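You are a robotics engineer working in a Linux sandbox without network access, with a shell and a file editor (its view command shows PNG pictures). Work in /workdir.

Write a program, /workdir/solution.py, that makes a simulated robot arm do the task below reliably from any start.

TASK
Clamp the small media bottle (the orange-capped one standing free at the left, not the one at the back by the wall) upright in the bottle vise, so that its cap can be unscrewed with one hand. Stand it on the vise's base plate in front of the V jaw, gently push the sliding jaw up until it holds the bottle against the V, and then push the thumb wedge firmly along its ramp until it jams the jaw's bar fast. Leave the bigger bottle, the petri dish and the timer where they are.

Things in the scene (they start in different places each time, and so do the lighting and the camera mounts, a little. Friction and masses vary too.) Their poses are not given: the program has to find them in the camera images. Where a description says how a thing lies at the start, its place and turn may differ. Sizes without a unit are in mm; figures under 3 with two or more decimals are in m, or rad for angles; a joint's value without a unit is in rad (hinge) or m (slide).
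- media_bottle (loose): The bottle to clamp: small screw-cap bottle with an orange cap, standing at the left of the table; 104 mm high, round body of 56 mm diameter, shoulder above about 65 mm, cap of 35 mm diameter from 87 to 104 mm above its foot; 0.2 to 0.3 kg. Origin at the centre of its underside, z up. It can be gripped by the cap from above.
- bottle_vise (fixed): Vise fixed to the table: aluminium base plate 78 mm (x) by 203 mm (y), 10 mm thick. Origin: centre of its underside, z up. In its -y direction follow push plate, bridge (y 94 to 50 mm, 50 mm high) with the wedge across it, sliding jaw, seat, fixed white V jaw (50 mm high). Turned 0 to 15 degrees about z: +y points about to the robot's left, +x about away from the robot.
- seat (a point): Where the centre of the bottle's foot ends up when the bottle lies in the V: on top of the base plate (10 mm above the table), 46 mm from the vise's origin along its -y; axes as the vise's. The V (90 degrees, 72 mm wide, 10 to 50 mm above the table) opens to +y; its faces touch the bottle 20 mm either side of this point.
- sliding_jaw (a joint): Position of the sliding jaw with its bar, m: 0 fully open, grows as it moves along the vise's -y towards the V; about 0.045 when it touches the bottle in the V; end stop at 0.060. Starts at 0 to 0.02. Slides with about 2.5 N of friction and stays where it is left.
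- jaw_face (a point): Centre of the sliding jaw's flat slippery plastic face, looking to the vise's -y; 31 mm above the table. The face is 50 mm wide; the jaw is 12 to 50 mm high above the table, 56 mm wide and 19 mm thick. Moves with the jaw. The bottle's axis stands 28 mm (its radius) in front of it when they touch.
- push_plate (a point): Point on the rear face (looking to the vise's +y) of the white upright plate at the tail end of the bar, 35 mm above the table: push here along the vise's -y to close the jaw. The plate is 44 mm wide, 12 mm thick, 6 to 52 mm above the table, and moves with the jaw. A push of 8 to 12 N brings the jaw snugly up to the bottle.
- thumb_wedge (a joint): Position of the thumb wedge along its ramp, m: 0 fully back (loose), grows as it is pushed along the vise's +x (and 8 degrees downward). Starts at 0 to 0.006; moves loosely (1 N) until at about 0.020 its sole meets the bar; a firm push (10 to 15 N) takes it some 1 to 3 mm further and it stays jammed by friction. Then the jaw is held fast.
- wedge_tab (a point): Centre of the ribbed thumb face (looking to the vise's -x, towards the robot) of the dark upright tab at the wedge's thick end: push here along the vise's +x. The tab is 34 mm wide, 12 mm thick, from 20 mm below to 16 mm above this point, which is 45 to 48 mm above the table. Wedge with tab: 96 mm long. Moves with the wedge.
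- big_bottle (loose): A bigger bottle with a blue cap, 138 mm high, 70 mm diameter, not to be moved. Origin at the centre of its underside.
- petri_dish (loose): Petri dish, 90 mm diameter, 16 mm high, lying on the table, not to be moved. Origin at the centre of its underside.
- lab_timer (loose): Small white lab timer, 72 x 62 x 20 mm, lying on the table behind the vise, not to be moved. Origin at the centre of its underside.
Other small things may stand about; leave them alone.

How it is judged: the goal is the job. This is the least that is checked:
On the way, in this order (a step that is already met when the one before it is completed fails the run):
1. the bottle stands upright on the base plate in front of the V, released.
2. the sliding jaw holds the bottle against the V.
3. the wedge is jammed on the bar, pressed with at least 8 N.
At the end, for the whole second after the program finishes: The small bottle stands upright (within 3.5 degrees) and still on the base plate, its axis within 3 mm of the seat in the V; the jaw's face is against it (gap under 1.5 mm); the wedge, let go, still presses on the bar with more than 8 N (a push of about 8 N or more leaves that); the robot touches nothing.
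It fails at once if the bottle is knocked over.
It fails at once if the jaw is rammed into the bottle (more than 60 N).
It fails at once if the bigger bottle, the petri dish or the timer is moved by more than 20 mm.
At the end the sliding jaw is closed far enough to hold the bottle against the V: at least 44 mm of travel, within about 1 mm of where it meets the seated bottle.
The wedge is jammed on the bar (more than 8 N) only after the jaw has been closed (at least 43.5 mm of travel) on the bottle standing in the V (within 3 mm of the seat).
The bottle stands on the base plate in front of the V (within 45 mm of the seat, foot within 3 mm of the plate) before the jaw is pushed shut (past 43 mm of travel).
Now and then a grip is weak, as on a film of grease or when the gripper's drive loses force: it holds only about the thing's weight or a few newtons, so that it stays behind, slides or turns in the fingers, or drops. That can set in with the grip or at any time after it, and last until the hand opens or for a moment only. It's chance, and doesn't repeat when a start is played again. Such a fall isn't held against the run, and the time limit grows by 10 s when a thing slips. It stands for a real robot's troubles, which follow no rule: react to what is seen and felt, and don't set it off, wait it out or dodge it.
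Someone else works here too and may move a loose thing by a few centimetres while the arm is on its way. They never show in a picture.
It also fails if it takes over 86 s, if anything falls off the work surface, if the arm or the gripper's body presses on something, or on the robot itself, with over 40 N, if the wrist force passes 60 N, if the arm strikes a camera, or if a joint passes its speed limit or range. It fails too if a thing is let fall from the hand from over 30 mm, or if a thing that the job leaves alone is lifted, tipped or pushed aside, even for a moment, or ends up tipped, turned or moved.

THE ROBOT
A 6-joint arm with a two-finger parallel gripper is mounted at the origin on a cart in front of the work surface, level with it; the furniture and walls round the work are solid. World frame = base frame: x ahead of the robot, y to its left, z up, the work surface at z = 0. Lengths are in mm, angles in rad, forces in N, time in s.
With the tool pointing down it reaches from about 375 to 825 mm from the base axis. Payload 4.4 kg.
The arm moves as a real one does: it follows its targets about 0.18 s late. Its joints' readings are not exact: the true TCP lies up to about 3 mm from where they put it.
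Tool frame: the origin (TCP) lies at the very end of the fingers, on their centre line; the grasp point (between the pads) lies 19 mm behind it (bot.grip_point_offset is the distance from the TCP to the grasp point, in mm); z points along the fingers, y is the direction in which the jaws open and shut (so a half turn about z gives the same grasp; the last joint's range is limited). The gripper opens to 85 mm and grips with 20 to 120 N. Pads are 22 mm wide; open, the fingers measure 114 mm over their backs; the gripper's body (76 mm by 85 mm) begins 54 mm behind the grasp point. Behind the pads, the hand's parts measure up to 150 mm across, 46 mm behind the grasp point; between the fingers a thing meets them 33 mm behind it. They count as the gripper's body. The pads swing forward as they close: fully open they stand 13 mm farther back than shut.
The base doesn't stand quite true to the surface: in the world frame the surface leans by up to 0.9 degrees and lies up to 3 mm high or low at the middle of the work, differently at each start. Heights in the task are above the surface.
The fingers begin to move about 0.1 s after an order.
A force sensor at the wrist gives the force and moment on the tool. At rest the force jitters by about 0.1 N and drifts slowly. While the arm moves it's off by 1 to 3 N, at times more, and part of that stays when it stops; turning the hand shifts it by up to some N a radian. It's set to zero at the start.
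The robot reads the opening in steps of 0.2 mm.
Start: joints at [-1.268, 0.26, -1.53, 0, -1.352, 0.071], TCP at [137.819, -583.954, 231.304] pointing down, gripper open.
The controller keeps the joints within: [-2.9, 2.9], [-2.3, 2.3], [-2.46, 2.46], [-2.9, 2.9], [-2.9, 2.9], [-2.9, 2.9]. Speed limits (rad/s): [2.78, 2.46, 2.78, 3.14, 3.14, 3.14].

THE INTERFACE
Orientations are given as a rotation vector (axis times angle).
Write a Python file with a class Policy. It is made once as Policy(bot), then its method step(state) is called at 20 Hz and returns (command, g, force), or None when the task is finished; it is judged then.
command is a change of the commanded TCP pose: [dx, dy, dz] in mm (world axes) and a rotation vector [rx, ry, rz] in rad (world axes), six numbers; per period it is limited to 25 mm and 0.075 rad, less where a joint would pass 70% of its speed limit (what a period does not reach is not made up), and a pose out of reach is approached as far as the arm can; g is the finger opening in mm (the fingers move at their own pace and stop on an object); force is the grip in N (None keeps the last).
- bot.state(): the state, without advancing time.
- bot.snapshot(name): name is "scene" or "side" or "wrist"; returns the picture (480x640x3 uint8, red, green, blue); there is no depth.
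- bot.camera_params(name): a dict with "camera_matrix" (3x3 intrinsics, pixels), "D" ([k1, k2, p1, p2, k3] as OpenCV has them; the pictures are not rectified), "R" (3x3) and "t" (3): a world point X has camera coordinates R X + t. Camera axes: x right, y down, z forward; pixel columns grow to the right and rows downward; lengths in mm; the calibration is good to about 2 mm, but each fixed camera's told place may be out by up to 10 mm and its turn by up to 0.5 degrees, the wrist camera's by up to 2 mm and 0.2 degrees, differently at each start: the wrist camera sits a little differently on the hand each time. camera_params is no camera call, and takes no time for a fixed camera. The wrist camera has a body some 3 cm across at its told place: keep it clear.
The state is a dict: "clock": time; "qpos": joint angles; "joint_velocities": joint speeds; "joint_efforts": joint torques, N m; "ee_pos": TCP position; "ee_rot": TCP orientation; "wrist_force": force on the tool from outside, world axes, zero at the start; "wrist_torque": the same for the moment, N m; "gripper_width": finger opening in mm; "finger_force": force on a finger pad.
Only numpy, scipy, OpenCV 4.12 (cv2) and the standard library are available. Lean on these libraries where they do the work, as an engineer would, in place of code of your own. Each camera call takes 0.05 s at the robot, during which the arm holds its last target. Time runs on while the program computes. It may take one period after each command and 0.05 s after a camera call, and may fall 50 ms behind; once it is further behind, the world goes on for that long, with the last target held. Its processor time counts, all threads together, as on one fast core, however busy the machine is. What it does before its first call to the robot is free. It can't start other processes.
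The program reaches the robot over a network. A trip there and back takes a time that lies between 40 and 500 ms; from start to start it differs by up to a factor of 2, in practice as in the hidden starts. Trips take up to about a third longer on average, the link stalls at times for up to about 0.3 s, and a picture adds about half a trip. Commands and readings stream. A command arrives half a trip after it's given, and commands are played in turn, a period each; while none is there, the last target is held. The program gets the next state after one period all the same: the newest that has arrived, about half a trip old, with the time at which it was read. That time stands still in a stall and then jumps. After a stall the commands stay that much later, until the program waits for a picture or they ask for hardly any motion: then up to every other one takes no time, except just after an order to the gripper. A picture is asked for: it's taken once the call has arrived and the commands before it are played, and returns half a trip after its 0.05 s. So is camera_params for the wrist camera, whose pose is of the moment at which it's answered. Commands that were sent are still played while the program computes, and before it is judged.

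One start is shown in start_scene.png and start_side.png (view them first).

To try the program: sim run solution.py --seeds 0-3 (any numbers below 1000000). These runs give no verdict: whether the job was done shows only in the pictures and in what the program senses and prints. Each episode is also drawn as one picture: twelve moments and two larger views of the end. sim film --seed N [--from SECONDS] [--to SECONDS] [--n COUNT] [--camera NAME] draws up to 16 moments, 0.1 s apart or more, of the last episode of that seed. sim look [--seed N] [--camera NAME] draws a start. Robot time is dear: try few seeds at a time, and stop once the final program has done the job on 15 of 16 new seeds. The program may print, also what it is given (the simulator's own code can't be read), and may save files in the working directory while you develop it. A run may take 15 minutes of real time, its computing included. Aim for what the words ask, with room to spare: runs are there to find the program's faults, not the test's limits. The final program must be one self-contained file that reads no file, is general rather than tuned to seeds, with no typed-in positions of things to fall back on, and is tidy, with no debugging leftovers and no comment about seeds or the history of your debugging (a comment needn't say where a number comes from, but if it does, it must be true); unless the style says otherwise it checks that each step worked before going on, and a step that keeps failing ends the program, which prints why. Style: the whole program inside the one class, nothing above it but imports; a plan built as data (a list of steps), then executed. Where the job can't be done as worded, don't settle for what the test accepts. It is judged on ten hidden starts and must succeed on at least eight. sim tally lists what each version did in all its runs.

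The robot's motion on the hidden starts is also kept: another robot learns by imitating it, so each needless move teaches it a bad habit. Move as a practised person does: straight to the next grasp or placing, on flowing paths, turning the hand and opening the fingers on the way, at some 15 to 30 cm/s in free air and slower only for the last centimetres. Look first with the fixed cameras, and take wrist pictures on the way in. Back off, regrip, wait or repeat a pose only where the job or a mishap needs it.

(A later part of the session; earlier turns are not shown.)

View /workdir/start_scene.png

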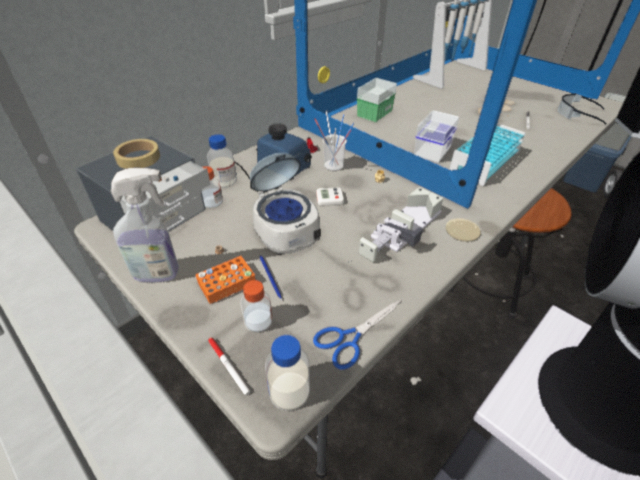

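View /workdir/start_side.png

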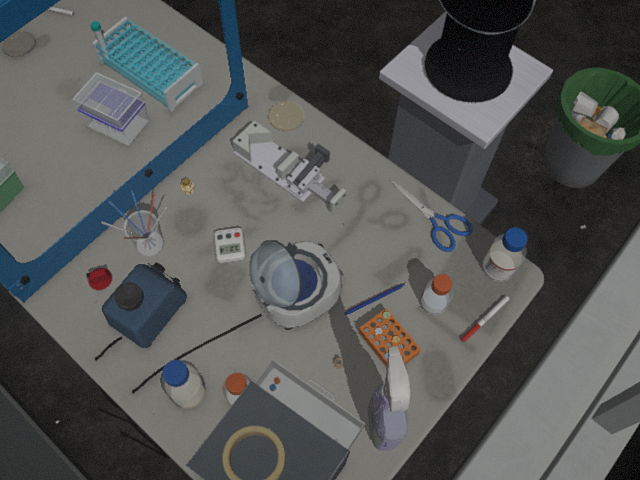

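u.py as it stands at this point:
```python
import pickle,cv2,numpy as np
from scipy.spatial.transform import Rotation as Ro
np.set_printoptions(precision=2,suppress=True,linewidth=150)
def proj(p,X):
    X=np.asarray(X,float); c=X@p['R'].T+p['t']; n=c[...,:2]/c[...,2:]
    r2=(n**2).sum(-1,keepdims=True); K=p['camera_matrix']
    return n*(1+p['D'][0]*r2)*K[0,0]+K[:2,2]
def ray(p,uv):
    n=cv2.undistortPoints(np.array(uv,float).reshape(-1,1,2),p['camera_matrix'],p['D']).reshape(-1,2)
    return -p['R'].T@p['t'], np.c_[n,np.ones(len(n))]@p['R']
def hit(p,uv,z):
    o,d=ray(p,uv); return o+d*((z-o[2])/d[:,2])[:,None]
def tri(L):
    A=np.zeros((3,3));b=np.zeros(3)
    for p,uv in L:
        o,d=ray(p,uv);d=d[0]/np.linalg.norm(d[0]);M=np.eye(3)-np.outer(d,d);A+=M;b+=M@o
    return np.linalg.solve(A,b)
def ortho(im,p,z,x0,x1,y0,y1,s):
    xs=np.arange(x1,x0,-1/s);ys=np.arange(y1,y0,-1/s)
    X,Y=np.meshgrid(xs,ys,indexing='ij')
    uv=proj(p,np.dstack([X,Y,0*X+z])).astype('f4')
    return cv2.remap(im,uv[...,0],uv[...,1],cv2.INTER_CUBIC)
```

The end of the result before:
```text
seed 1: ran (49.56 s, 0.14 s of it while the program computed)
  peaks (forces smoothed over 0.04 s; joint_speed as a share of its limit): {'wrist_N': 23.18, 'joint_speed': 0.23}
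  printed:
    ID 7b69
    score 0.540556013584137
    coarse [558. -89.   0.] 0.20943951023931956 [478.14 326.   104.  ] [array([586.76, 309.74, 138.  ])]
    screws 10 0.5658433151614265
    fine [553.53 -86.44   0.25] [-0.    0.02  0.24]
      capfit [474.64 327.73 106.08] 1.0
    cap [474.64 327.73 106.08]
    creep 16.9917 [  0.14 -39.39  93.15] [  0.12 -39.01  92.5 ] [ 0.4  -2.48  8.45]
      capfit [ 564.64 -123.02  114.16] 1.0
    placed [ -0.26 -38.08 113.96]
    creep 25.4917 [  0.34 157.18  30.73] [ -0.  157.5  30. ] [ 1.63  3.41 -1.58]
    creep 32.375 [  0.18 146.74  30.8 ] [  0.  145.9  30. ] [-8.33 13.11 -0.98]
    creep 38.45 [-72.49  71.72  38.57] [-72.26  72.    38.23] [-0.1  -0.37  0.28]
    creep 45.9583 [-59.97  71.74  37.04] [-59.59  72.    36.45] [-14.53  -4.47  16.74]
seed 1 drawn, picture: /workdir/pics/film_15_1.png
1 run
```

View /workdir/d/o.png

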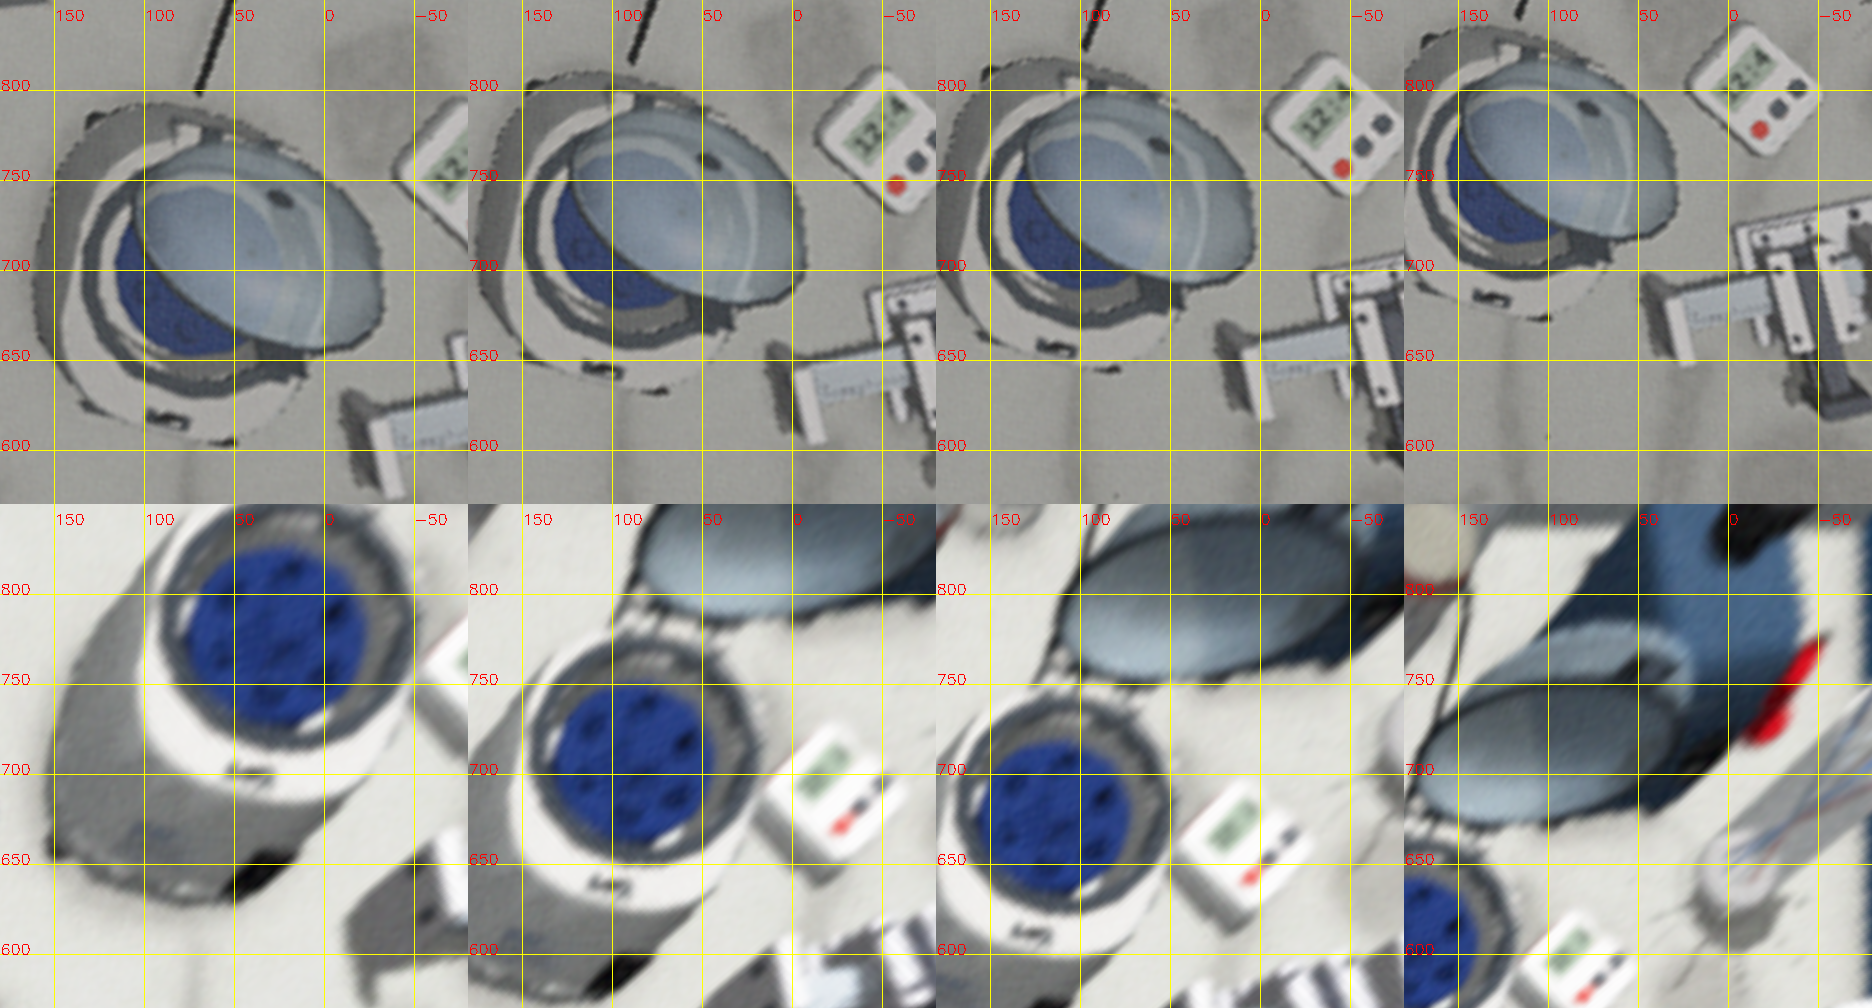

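```bash
cd /workdir; cat > lg.py <<'E'
from u import *
import sys
d=pickle.load(open(f'd/r{sys.argv[1]}.pkl','rb'));R=Ro.from_rotvec(d['r']).inv()
a,b,k=map(float,sys.argv[2:5])
for s,p,g in d['log'][::int(k)]:
    if a<=s['clock']<=b: print('%.2f'%s['clock'],R.apply(p[:3]-d['o']),R.apply(s['ee_pos']-d['o']),'F',R.apply(s['wrist_force']),'g %.0f %.1f %.1f'%(g,s['gripper_width'],s['finger_force']))
ims=[r[0] for r,s in d['pics']]
while len(ims)%3: ims.append(ims[0]*0)
cv2.imwrite('d/o.png',np.vstack([np.hstack(ims[i:i+3]) for i in range(0,len(ims),3)])[...,::-1])
E
python3 lg.py 7b69 8 50 4
```

View /workdir/d/o.png

View /workdir/pics/film_15_1.png

```text
8.03 [ 22.03 421.02  86.92] [ 21.83 420.69  86.97] F [1.69 3.49 0.18] g 0 57.8 0.0
8.23 [ 22.03 421.02  86.92] [ 22.   420.73  86.93] F [ 1.07  0.1  17.27] g 0 33.6 39.0
8.43 [ 22.03 421.02  86.92] [ 21.9  420.71  86.82] F [ 2.23  3.55 -2.59] g 0 33.6 40.4
8.63 [ 22.02 421.03  87.65] [ 21.9  420.74  86.81] F [ 1.47  3.84 -2.38] g 0 33.6 40.4
8.83 [ 21.68 420.98 105.17] [ 21.87 420.71  86.8 ] F [ 1.49  3.9  -2.29] g 0 33.6 40.4
9.03 [ 20.23 411.15 135.  ] [ 21.57 420.55  86.68] F [ 1.42  3.56 -3.47] g 0 33.6 40.6
9.23 [ 17.43 382.73 149.33] [ 18.36 419.13  93.7 ] F [ 1.99  3.8  -3.35] g 0 33.6 40.3
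9.43 [ 13.53 339.73 152.57] [ 17.87 416.91 124.42] F [ 1.52  4.97 -2.16] g 0 33.6 40.3
9.63 [  9.64 296.6  155.58] [ 24.07 396.4  153.39] F [ 1.28  4.71 -1.63] g 0 33.6 40.3
9.83 [  5.81 253.46 158.52] [ 18.55 353.73 156.01] F [ 1.83  3.28 -2.55] g 0 33.6 40.3
10.03 [  2.83 210.22 160.82] [ 13.83 309.98 158.35] F [ 2.06  3.4  -2.98] g 0 33.6 40.3
10.22 [  0.91 166.87 162.3 ] [ 10.33 268.54 161.78] F [ 1.91  3.57 -2.17] g 0 33.6 40.3
10.43 [  0.05 123.48 162.96] [  6.68 223.33 164.47] F [ 1.64  4.04 -1.62] g 0 33.6 40.3
10.63 [ -0.    80.07 163.  ] [  3.76 179.83 165.85] F [ 1.95  3.52 -4.01] g 0 33.6 40.3
10.82 [ -0.    36.66 163.  ] [ -1.54 138.37 165.76] F [ 0.78  5.77 -2.44] g 0 33.6 40.3
11.03 [  0.    -6.15 163.  ] [ -1.98  93.36 167.07] F [ 0.69  3.57 -1.73] g 0 33.6 40.3
11.23 [ -0.   -32.38 159.38] [ -2.3   50.14 166.44] F [ 1.65  4.72 -2.45] g 0 33.6 40.3
11.42 [  0.   -39.   141.08] [ -2.47  10.68 166.47] F [ 2.52  3.9  -4.07] g 0 33.6 40.3
11.63 [ -0.   -39.   123.32] [ -1.67 -26.06 164.45] F [ 0.88  2.95 -2.4 ] g 0 33.6 40.3
11.83 [  0.   -39.   105.57] [  0.06 -37.97 149.8 ] F [ 1.39  3.19 -2.07] g 0 33.6 40.2
12.03 [ -0. -39.  99.] [  2.84 -39.5  132.32] F [ 2.47  3.18 -2.41] g 0 33.6 40.2
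12.23 [ -0. -39.  99.] [  0.37 -38.63 112.67] F [ 1.36  4.9  -2.38] g 0 33.6 40.2
12.84 [ -0. -39.  99.] [ -0.31 -39.23  98.52] F [ 1.63  4.2  -2.37] g 0 33.6 40.2
13.04 [  0.01 -39.    98.7 ] [ -0.35 -39.23  98.47] F [ 1.49  4.18 -2.26] g 0 33.6 40.2
13.24 [  0.01 -39.    98.3 ] [ -0.34 -39.19  98.46] F [ 1.45  3.96 -2.13] g 0 33.6 40.2
13.43 [  0.02 -39.    97.9 ] [  0.09 -39.37  99.24] F [ 1.51  4.09 -2.24] g 0 33.6 40.2
13.64 [  0.03 -39.    97.5 ] [  0.35 -39.49  99.5 ] F [ 1.91  3.97 -2.57] g 0 33.6 40.2
13.84 [  0.04 -39.    97.1 ] [ -0.25 -39.23  98.81] F [ 1.88  4.04 -3.08] g 0 33.6 40.2
14.04 [  0.04 -39.    96.7 ] [  0.01 -39.34  98.81] F [ 1.84  4.07 -2.66] g 0 33.6 40.2
14.23 [  0.05 -39.    96.3 ] [  0.25 -39.42  98.81] F [ 1.87  4.14 -2.69] g 0 33.6 40.2
14.44 [  0.06 -39.    95.9 ] [  0.52 -39.55  98.83] F [ 1.49  4.24 -3.22] g 0 33.6 40.2
14.64 [  0.07 -39.    95.5 ] [  0.76 -39.63  98.79] F [ 1.66  4.36 -2.62] g 0 33.6 40.2
14.84 [  0.07 -39.    95.1 ] [  0.4  -39.51  97.25] F [ 1.81  4.18 -2.58] g 0 33.6 40.2
15.04 [  0.08 -39.    94.7 ] [  0.33 -39.44  96.28] F [ 2.05  4.06 -0.59] g 0 33.6 40.4
15.24 [  0.09 -39.    94.3 ] [  0.54 -39.55  96.29] F [ 1.68  4.15 -2.14] g 0 33.6 40.3
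15.44 [  0.1 -39.   93.9] [  0.36 -39.48  95.83] F [2.68 2.11 5.49] g 0 33.6 41.3
15.63 [  0.11 -39.    93.5 ] [  0.39 -39.5   95.67] F [2.22 2.1  5.01] g 0 33.6 41.4
15.84 [  0.11 -39.    93.1 ] [  0.14 -39.41  94.67] F [1.73 1.54 5.4 ] g 0 33.6 42.4
16.04 [  0.12 -39.01  92.7 ] [  0.12 -39.4   94.25] F [1.28 1.82 5.2 ] g 0 33.6 42.8
16.24 [  0.12 -39.01  92.5 ] [  0.11 -39.42  93.88] F [1.11 1.75 5.9 ] g 0 33.6 43.2
16.44 [  0.12 -39.01  92.5 ] [  0.17 -39.38  93.5 ] F [1.18 1.64 5.71] g 0 33.6 43.6
16.63 [  0.12 -39.01  92.5 ] [  0.11 -39.4   93.17] F [1.26 1.47 5.87] g 0 33.6 44.0
16.84 [  0.12 -39.01  92.5 ] [  0.12 -39.42  93.16] F [1.08 1.52 6.18] g 0 33.6 44.0
17.04 [  0.12 -39.01  92.5 ] [  0.14 -39.41  93.13] F [0.91 1.43 6.15] g 60 33.6 44.0
17.24 [  0.12 -39.01  92.5 ] [  0.13 -39.38  93.12] F [1.24 1.65 6.15] g 60 33.6 44.0
17.44 [  0.12 -39.01  92.5 ] [  0.09 -39.35  93.08] F [1.28 3.84 0.38] g 60 48.1 0.0
17.64 [ -0.09 -39.   103.62] [  0.14 -39.36  93.13] F [1.35 3.89 0.11] g 60 60.0 0.0
17.84 [ -0.62 -38.97 131.38] [  0.12 -39.38  93.1 ] F [1.27 4.04 0.16] g 60 60.0 0.0
18.04 [ -0.83 -38.96 142.49] [ -1.88 -38.54  93.49] F [ 2.19  4.24 -0.64] g 60 60.0 0.0
18.24 [ -0.83 -38.96 142.49] [ -5.94 -37.01 114.76] F [2.28 4.54 0.67] g 60 60.0 0.0
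18.85 [ -0.79 -27.23 140.94] [ -0.29 -39.57 144.04] F [2.15 3.85 0.19] g 0 60.0 0.0
19.04 [ -0.67   7.98 136.29] [ -0.66 -39.4  142.93] F [1.8  3.17 0.09] g 0 59.5 0.0
19.25 [ -0.49  61.69 129.2 ] [ -0.49 -34.87 141.72] F [2.63 2.18 0.79] g 0 29.3 0.0
19.45 [ -0.31 116.83 121.91] [ -2.53  -3.1  135.19] F [1.52 2.34 0.35] g 0 0.5 0.0
19.65 [ -0.13 168.26 115.11] [ -1.62  46.69 131.99] F [0.28 3.38 0.72] g 0 0.0 0.0
19.85 [ -0.03 197.4  100.94] [ -1.39 101.72 125.44] F [ 1.52  3.41 -0.43] g 0 0.0 0.0
20.05 [ -0.   206.99  70.89] [ -1.68 154.78 118.04] F [ 0.62  4.57 -0.13] g 0 0.0 0.0
20.25 [  0.   207.    41.84] [  0.67 191.09 110.21] F [2.2  4.8  0.54] g 0 0.0 0.0
20.45 [ -0. 207.  30.] [  2.52 205.01  85.3 ] F [ 3.02  4.29 -0.9 ] g 0 0.0 0.0
20.65 [ -0. 207.  30.] [ -1.93 205.94  48.48] F [ 1.35  3.69 -0.56] g 0 0.0 0.0
21.24 [ -0. 207.  30.] [ -0.58 206.76  29.51] F [1.89 3.43 0.12] g 0 0.0 0.0
21.43 [  0.  205.5  30. ] [ -0.04 206.81  30.33] F [1.54 3.67 0.28] g 0 0.0 0.0
21.64 [  0.  202.5  30. ] [  0.27 206.8   30.94] F [1.85 3.85 0.34] g 0 0.0 0.0
21.84 [  0.  199.5  30. ] [  0.29 206.81  30.92] F [1.47 3.85 0.18] g 0 0.0 0.0
22.04 [  0.  196.5  30. ] [  0.3  205.29  30.98] F [ 1.86  3.74 -0.03] g 0 0.0 0.0
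22.24 [  0.  193.5  30. ] [  0.08 200.53  30.91] F [2.09 3.83 0.25] g 0 0.0 0.0
22.44 [  0.  190.5  30. ] [ -0.   197.06  30.93] F [1.93 3.79 0.36] g 0 0.0 0.0
22.63 [  0.  187.5  30. ] [ -0.11 194.28  30.95] F [1.24 3.92 0.44] g 0 0.0 0.0
22.83 [  0.  184.5  30. ] [ -0.24 191.26  30.94] F [1.89 4.   0.36] g 0 0.0 0.0
23.03 [  0.  181.5  30. ] [ -0.47 188.23  30.91] F [1.63 4.36 0.11] g 0 0.0 0.0
23.24 [  0.  178.5  30. ] [ -0.66 185.2   30.8 ] F [3.46 6.66 2.63] g 0 -0.0 1.3
23.44 [  0.  175.5  30. ] [ -1.6  182.2   29.53] F [3.33 6.53 2.12] g 0 -0.0 1.3
23.64 [  0.  172.5  30. ] [ -1.6  179.15  29.32] F [-0.89  6.71 -1.47] g 0 -0.0 1.3
23.84 [ -0.  169.5  30. ] [ -0.23 176.13  30.21] F [-0.41  6.09 -1.51] g 0 -0.0 1.3
24.03 [ -0.  166.5  30. ] [  0.15 173.27  30.47] F [-0.1   6.62 -1.75] g 0 -0.0 1.3
24.24 [ -0.  163.5  30. ] [  0.37 170.14  30.56] F [-0.95  6.43 -0.87] g 0 -0.0 1.3
24.44 [ -0.  160.5  30. ] [  0.44 167.14  30.57] F [-0.96  6.66 -1.05] g 0 -0.0 1.3
24.64 [ -0.  157.5  30. ] [  0.49 164.16  30.58] F [-0.7   6.63 -1.27] g 0 -0.0 1.3
24.84 [ -0.  157.5  30. ] [  0.59 161.11  30.62] F [-1.26  6.64 -0.4 ] g 0 -0.0 1.3
25.04 [ -0.  157.5  30. ] [  0.57 158.16  30.68] F [ 0.56  6.37 -2.14] g 0 -0.0 1.3
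25.23 [ -0.  157.5  30. ] [  0.36 157.2   30.71] F [ 3.6   6.5  -1.65] g 0 -0.0 1.2
25.44 [ -0.  157.5  30. ] [  0.33 157.18  30.71] F [ 3.82  6.48 -1.22] g 0 -0.0 1.2
25.64 [ -0.  157.5  30. ] [  0.31 157.19  30.72] F [ 3.96  6.41 -1.29] g 0 -0.0 1.2
25.84 [ -0.  157.3  30. ] [  0.32 157.19  30.72] F [ 3.94  6.49 -1.47] g 0 -0.0 1.2
26.04 [ -0.  156.9  30. ] [  0.3  157.22  30.72] F [ 3.63  6.34 -1.23] g 0 -0.0 1.2
26.25 [ -0.  156.5  30. ] [  0.32 157.2   30.73] F [ 3.75  6.43 -1.39] g 0 -0.0 1.2
26.44 [ -0.  156.1  30. ] [  0.33 157.08  30.76] F [ 3.68  6.54 -1.39] g 0 -0.0 1.3
26.64 [ -0.  155.7  30. ] [  0.23 156.21  30.74] F [ 4.55  6.4  -0.35] g 0 -0.0 1.3
26.84 [ -0.  155.3  30. ] [ -0.32 155.9   30.7 ] F [4.41 6.33 0.23] g 0 -0.0 1.3
27.04 [ -0.  154.9  30. ] [ -0.32 155.21  30.79] F [ 3.83  6.5  -1.4 ] g 0 -0.0 1.3
27.23 [ -0.  154.5  30. ] [ -0.38 154.85  30.76] F [ 5.09  6.92 -1.79] g 0 -0.0 1.7
27.44 [ -0.  154.1  30. ] [ -0.69 154.46  30.29] F [3.45 7.54 3.08] g 0 -0.0 1.7
27.64 [ -0.  153.7  30. ] [ -0.81 154.05  30.17] F [4.58 7.22 2.49] g 0 -0.0 1.7
27.84 [  0.  153.3  30. ] [ -0.83 153.65  30.18] F [5.14 7.33 2.12] g 0 -0.0 1.7
28.04 [  0.  152.9  30. ] [ -0.67 153.24  30.33] F [-0.32  7.28 -2.54] g 0 -0.0 1.6
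28.24 [  0.  152.5  30. ] [ -0.62 152.82  30.41] F [ 0.22  7.09 -2.6 ] g 0 -0.0 1.6
28.43 [  0.  152.1  30. ] [ -0.61 152.5   30.42] F [ 0.93  6.77 -2.74] g 0 -0.0 1.6
28.64 [  0.  151.7  30. ] [ -0.45 152.01  30.58] F [-0.8   6.53 -2.31] g 0 -0.0 1.6
28.83 [  0.  151.3  30. ] [  0.18 151.6   30.98] F [-0.43  7.12 -2.56] g 0 -0.0 1.6
29.04 [  0.  150.9  30. ] [  0.14 151.23  31.  ] F [ 0.93  7.21 -2.69] g 0 -0.0 1.6
29.24 [  0.  150.5  30. ] [  0.08 150.8   30.99] F [ 2.24  7.62 -3.18] g 0 -0.0 1.6
29.43 [  0.  150.1  30. ] [  0.03 150.69  30.94] F [3.37 7.38 0.31] g 0 -0.0 1.7
29.64 [  0.  149.7  30. ] [ -0.3 150.4  30.4] F [3.74 7.36 3.03] g 0 -0.0 1.7
29.84 [  0.  149.3  30. ] [ -0.42 149.99  30.27] F [4.47 7.08 2.82] g 0 -0.0 1.7
30.04 [  0.  148.9  30. ] [ -0.37 149.59  30.22] F [0.73 7.22 2.88] g 0 -0.0 1.7
30.24 [  0.  148.5  30. ] [ -0.37 149.13  30.25] F [1.96 7.65 2.43] g 0 -0.0 1.7
30.44 [  0.  148.1  30. ] [ -0.19 148.78  30.4 ] F [-0.59  7.39 -1.69] g 0 -0.0 1.6
30.64 [  0.  147.7  30. ] [ -0.03 148.31  30.55] F [-0.21  7.48 -2.43] g 0 -0.0 1.6
30.84 [  0.  147.3  30. ] [ -0.09 147.95  30.53] F [ 1.24  7.54 -2.66] g 0 -0.0 1.6
31.04 [  0.  146.9  30. ] [ -0.1  147.57  30.56] F [ 2.18  7.35 -3.02] g 0 -0.0 1.6
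31.24 [  0.  146.5  30. ] [ -0.1  147.21  30.59] F [ 1.54  8.4  -4.67] g 0 -0.0 2.1
31.44 [  0.  146.1  30. ] [  0.23 146.93  30.83] F [-3.41 13.35 -5.1 ] g 0 -0.0 4.7
31.64 [  0.  145.9  30. ] [  0.19 146.79  30.81] F [-3.06 17.96 -5.18] g 0 -0.0 7.0
31.84 [  0.  145.9  30. ] [  0.19 146.81  30.81] F [-1.81 19.02 -2.89] g 0 -0.0 7.6
32.04 [  0.  145.9  30. ] [  0.17 146.74  30.78] F [-1.15 21.04 -2.06] g 0 -0.0 8.6
32.24 [  0.  145.9  30. ] [  0.21 146.75  30.83] F [-1.17 20.99 -2.12] g 0 -0.0 8.6
32.43 [  0.  145.9  30. ] [  0.16 146.73  30.79] F [-1.26 21.25 -2.22] g 0 -0.0 8.6
33.05 [  0.   148.72  30.47] [  0.18 146.75  30.8 ] F [-1.1  21.04 -2.04] g 0 -0.0 8.6
33.25 [ -6.95 157.88  33.8 ] [  0.18 146.75  30.81] F [-1.25 21.13 -2.19] g 0 -0.0 8.5
33.44 [-31.89 157.89  40.29] [  0.15 146.76  30.78] F [-1.22 20.49 -2.32] g 0 -0.0 8.3
33.65 [-59.72 151.01  44.78] [  0.21 152.85  32.55] F [2.84 4.14 0.37] g 0 0.0 0.0
33.85 [-84.44 135.32  44.99] [-23.16 156.87  37.42] F [2.39 3.76 0.2 ] g 0 0.0 0.0
34.04 [-98.61 111.78  44.2 ] [-46.64 155.64  47.01] F [ 0.86  3.72 -0.46] g 0 0.0 0.0
34.24 [-99.    83.44  42.64] [-72.33 141.91  48.76] F [0.95 3.96 0.92] g 0 0.0 0.0
34.43 [-99.  72.  42.] [-93.47 121.05  46.5 ] F [ 1.15  3.54 -0.62] g 0 0.0 0.0
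34.65 [-99.  72.  42.] [-103.05   92.71   42.98] F [1.15 3.48 0.4 ] g 0 0.0 0.0
35.26 [-99.  72.  42.] [-100.9    72.43   40.87] F [1.59 3.67 0.14] g 0 0.0 0.0
35.46 [-97.81  72.    41.83] [-99.92  72.1   41.65] F [1.73 3.98 0.5 ] g 0 0.0 0.0
35.66 [-95.44  72.    41.5 ] [-99.18  71.89  42.63] F [1.27 3.93 0.02] g 0 0.0 0.0
35.86 [-93.06  72.    41.16] [-98.77  71.8   42.92] F [ 1.26  4.16 -0.15] g 0 0.0 0.0
36.06 [-90.68  72.    40.83] [-93.92  70.61  45.3 ] F [1.59 3.72 0.28] g 0 0.0 0.0
36.26 [-88.31  72.    40.49] [-93.35  70.49  42.64] F [1.3  4.23 0.4 ] g 0 0.0 0.0
36.46 [-85.93  72.    40.16] [-92.17  70.46  40.93] F [1.34 3.45 0.52] g 0 0.0 0.0
36.66 [-83.55  72.    39.82] [-89.01  71.3   41.37] F [1.28 3.54 0.2 ] g 0 0.0 0.0
36.86 [-81.18  72.    39.49] [-86.15  71.55  41.  ] F [ 1.25  3.51 -0.1 ] g 0 0.0 0.0
37.06 [-78.8   72.    39.15] [-84.03  71.63  40.38] F [1.04 3.49 0.33] g 0 0.0 0.0
37.26 [-76.42  72.    38.82] [-81.67  71.68  40.12] F [1.14 4.03 0.13] g 0 0.0 0.0
37.47 [-74.05  72.    38.48] [-79.3   71.65  39.8 ] F [0.82 3.59 1.17] g 0 0.0 0.4
37.64 [-72.26  72.    38.23] [-77.21  71.64  39.53] F [1.13 3.61 0.93] g 0 0.0 0.4
37.86 [-72.26  72.    38.23] [-74.71  71.68  39.15] F [0.77 3.66 0.89] g 0 0.0 0.4
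38.05 [-72.26  72.    38.23] [-72.73  71.7   38.83] F [1.02 4.   0.93] g 0 0.0 0.4
38.26 [-72.26  72.    38.23] [-72.47  71.7   38.61] F [1.29 3.8  0.28] g 0 0.0 0.2
38.45 [-72.26  72.    38.23] [-72.49  71.72  38.57] F [1.27 3.76 0.44] g 0 0.0 0.2
38.66 [-72.26  72.    38.23] [-72.08  71.62  38.59] F [ 0.95  4.7  -0.29] g 0 -0.0 0.5
38.86 [-71.97  72.    38.19] [-72.09  71.64  38.57] F [ 0.9   4.6  -0.31] g 0 -0.0 0.4
39.06 [-71.57  72.    38.13] [-72.08  71.65  38.6 ] F [ 0.98  4.55 -0.34] g 0 -0.0 0.4
39.26 [-71.17  72.    38.08] [-72.07  71.6   38.62] F [ 1.19  4.77 -0.22] g 0 -0.0 0.4
39.46 [-70.78  72.    38.02] [-72.07  71.64  38.6 ] F [ 0.95  4.55 -0.34] g 0 -0.0 0.4
39.66 [-70.38  72.    37.97] [-70.44  71.23  39.66] F [ 0.71  4.07 -1.04] g 0 0.0 0.5
39.85 [-69.99  72.    37.91] [-70.03  71.66  39.33] F [ 1.38  4.01 -0.08] g 0 0.0 0.0
40.06 [-69.59  72.    37.86] [-70.24  71.75  38.46] F [ 1.47  3.85 -0.07] g 0 0.0 0.0
40.26 [-69.19  72.    37.8 ] [-69.9   71.67  38.54] F [ 0.38  4.51 -0.6 ] g 0 0.0 0.5
40.46 [-68.8   72.    37.74] [-69.54  71.58  38.44] F [0.54 4.71 0.08] g 0 -0.0 0.5
40.65 [-68.4   72.    37.69] [-69.07  71.5   38.41] F [0.41 4.9  0.36] g 0 -0.0 0.4
40.86 [-68.01  72.    37.63] [-68.75  71.43  38.35] F [0.5  4.91 0.23] g 0 -0.0 0.4
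41.06 [-67.61  72.    37.58] [-68.24  71.73  38.3 ] F [0.9  3.22 0.  ] g 0 0.0 0.5
41.26 [-67.21  72.    37.52] [-67.83  71.68  38.27] F [0.79 3.5  0.48] g 0 0.0 0.4
41.46 [-66.82  72.    37.46] [-67.51  71.66  38.19] F [0.62 4.59 1.23] g 0 -0.0 0.4
41.66 [-66.42  72.    37.41] [-67.15  71.54  38.11] F [0.59 5.07 0.3 ] g 0 -0.0 0.4
41.84 [-66.03  72.    37.35] [-66.77  71.48  38.08] F [0.51 4.74 0.44] g 0 -0.0 0.4
42.06 [-65.63  72.    37.3 ] [-66.28  71.72  38.01] F [0.53 3.06 0.32] g 0 0.0 0.5
42.25 [-65.23  72.    37.24] [-65.88  71.74  37.98] F [0.48 3.37 0.27] g 0 0.0 0.4
42.46 [-64.84  72.    37.19] [-65.52  71.68  37.9 ] F [0.62 4.56 0.61] g 0 0.0 0.4
42.66 [-64.44  72.    37.13] [-65.13  71.59  37.85] F [0.48 5.11 0.43] g 0 -0.0 0.4
42.86 [-64.05  72.    37.07] [-64.9   71.52  37.83] F [1.08 3.72 0.08] g 0 0.0 0.0
43.06 [-63.65  72.    37.02] [-64.76  71.47  37.76] F [0.15 4.06 0.57] g 0 0.0 0.4
43.26 [-63.25  72.    36.96] [-64.3   71.91  37.66] F [0.37 3.21 0.19] g 0 0.0 0.4
43.46 [-62.86  72.    36.91] [-63.94  71.81  37.6 ] F [0.21 4.39 0.35] g 0 0.0 0.4
43.66 [-62.46  72.    36.85] [-63.57  71.73  37.55] F [0.57 4.77 0.12] g 0 -0.0 0.4
43.86 [-62.06  72.    36.8 ] [-63.19  71.66  37.5 ] F [-0.31  5.31  1.14] g 0 -0.0 1.0
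44.06 [-61.67  72.    36.74] [-62.89  71.6   37.41] F [-1.9   6.23  2.52] g 0 -0.0 1.7
44.26 [-61.27  72.    36.68] [-62.45  71.74  37.36] F [-3.62  2.52  3.1 ] g 0 -0.0 2.5
44.46 [-60.88  72.    36.63] [-62.05  71.75  37.3 ] F [-5.45  2.87  5.22] g 0 -0.0 3.4
44.65 [-60.48  72.    36.57] [-61.75  71.69  37.27] F [-6.73  4.44  7.03] g 0 -0.0 4.1
44.86 [-60.08  72.    36.52] [-61.38  71.59  37.2 ] F [-8.33  5.9   9.1 ] g 0 -0.0 4.9
45.06 [-59.69  72.    36.46] [-60.95  71.64  37.19] F [-9.07  5.67 10.55] g 0 -0.0 5.2
45.26 [-59.59  72.    36.45] [-60.58  71.73  37.12] F [-12.08   3.32  13.64] g 0 0.0 6.7
45.46 [-59.59  72.    36.45] [-60.21  71.72  37.08] F [-13.37   3.78  14.92] g 0 0.0 7.4
45.65 [-59.59  72.    36.45] [-59.99  71.7   37.04] F [-14.52   4.15  16.78] g 0 0.0 7.9
45.86 [-59.59  72.    36.45] [-60.    71.74  37.01] F [-14.43   3.98  16.53] g 0 0.0 7.9
46.06 [-59.59  72.    36.45] [-60.02  71.72  37.  ] F [-14.52   3.92  16.58] g 0 0.0 7.9
46.65 [-65.69  72.    37.35] [-59.95  71.72  37.05] F [-14.47   3.75  16.4 ] g 0 0.0 7.9
46.86 [-75.18  72.01  48.59] [-59.98  71.7   37.04] F [-14.53   3.92  16.41] g 0 0.0 7.9
47.05 [-77.25  72.03  76.72] [-60.08  71.74  37.33] F [-3.17  1.99 -3.3 ] g 0 0.0 2.5
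47.26 [-79.86  72.06 112.15] [-71.82  73.98  43.97] F [1.35 4.25 0.14] g 0 0.0 0.0
47.45 [-81.05  72.07 128.4 ] [-78.54  73.26  67.88] F [1.78 3.4  0.97] g 0 0.0 0.0
47.66 [-81.12  72.08 129.22] [-82.98  73.39 101.89] F [1.69 3.42 0.71] g 0 0.0 0.0
```

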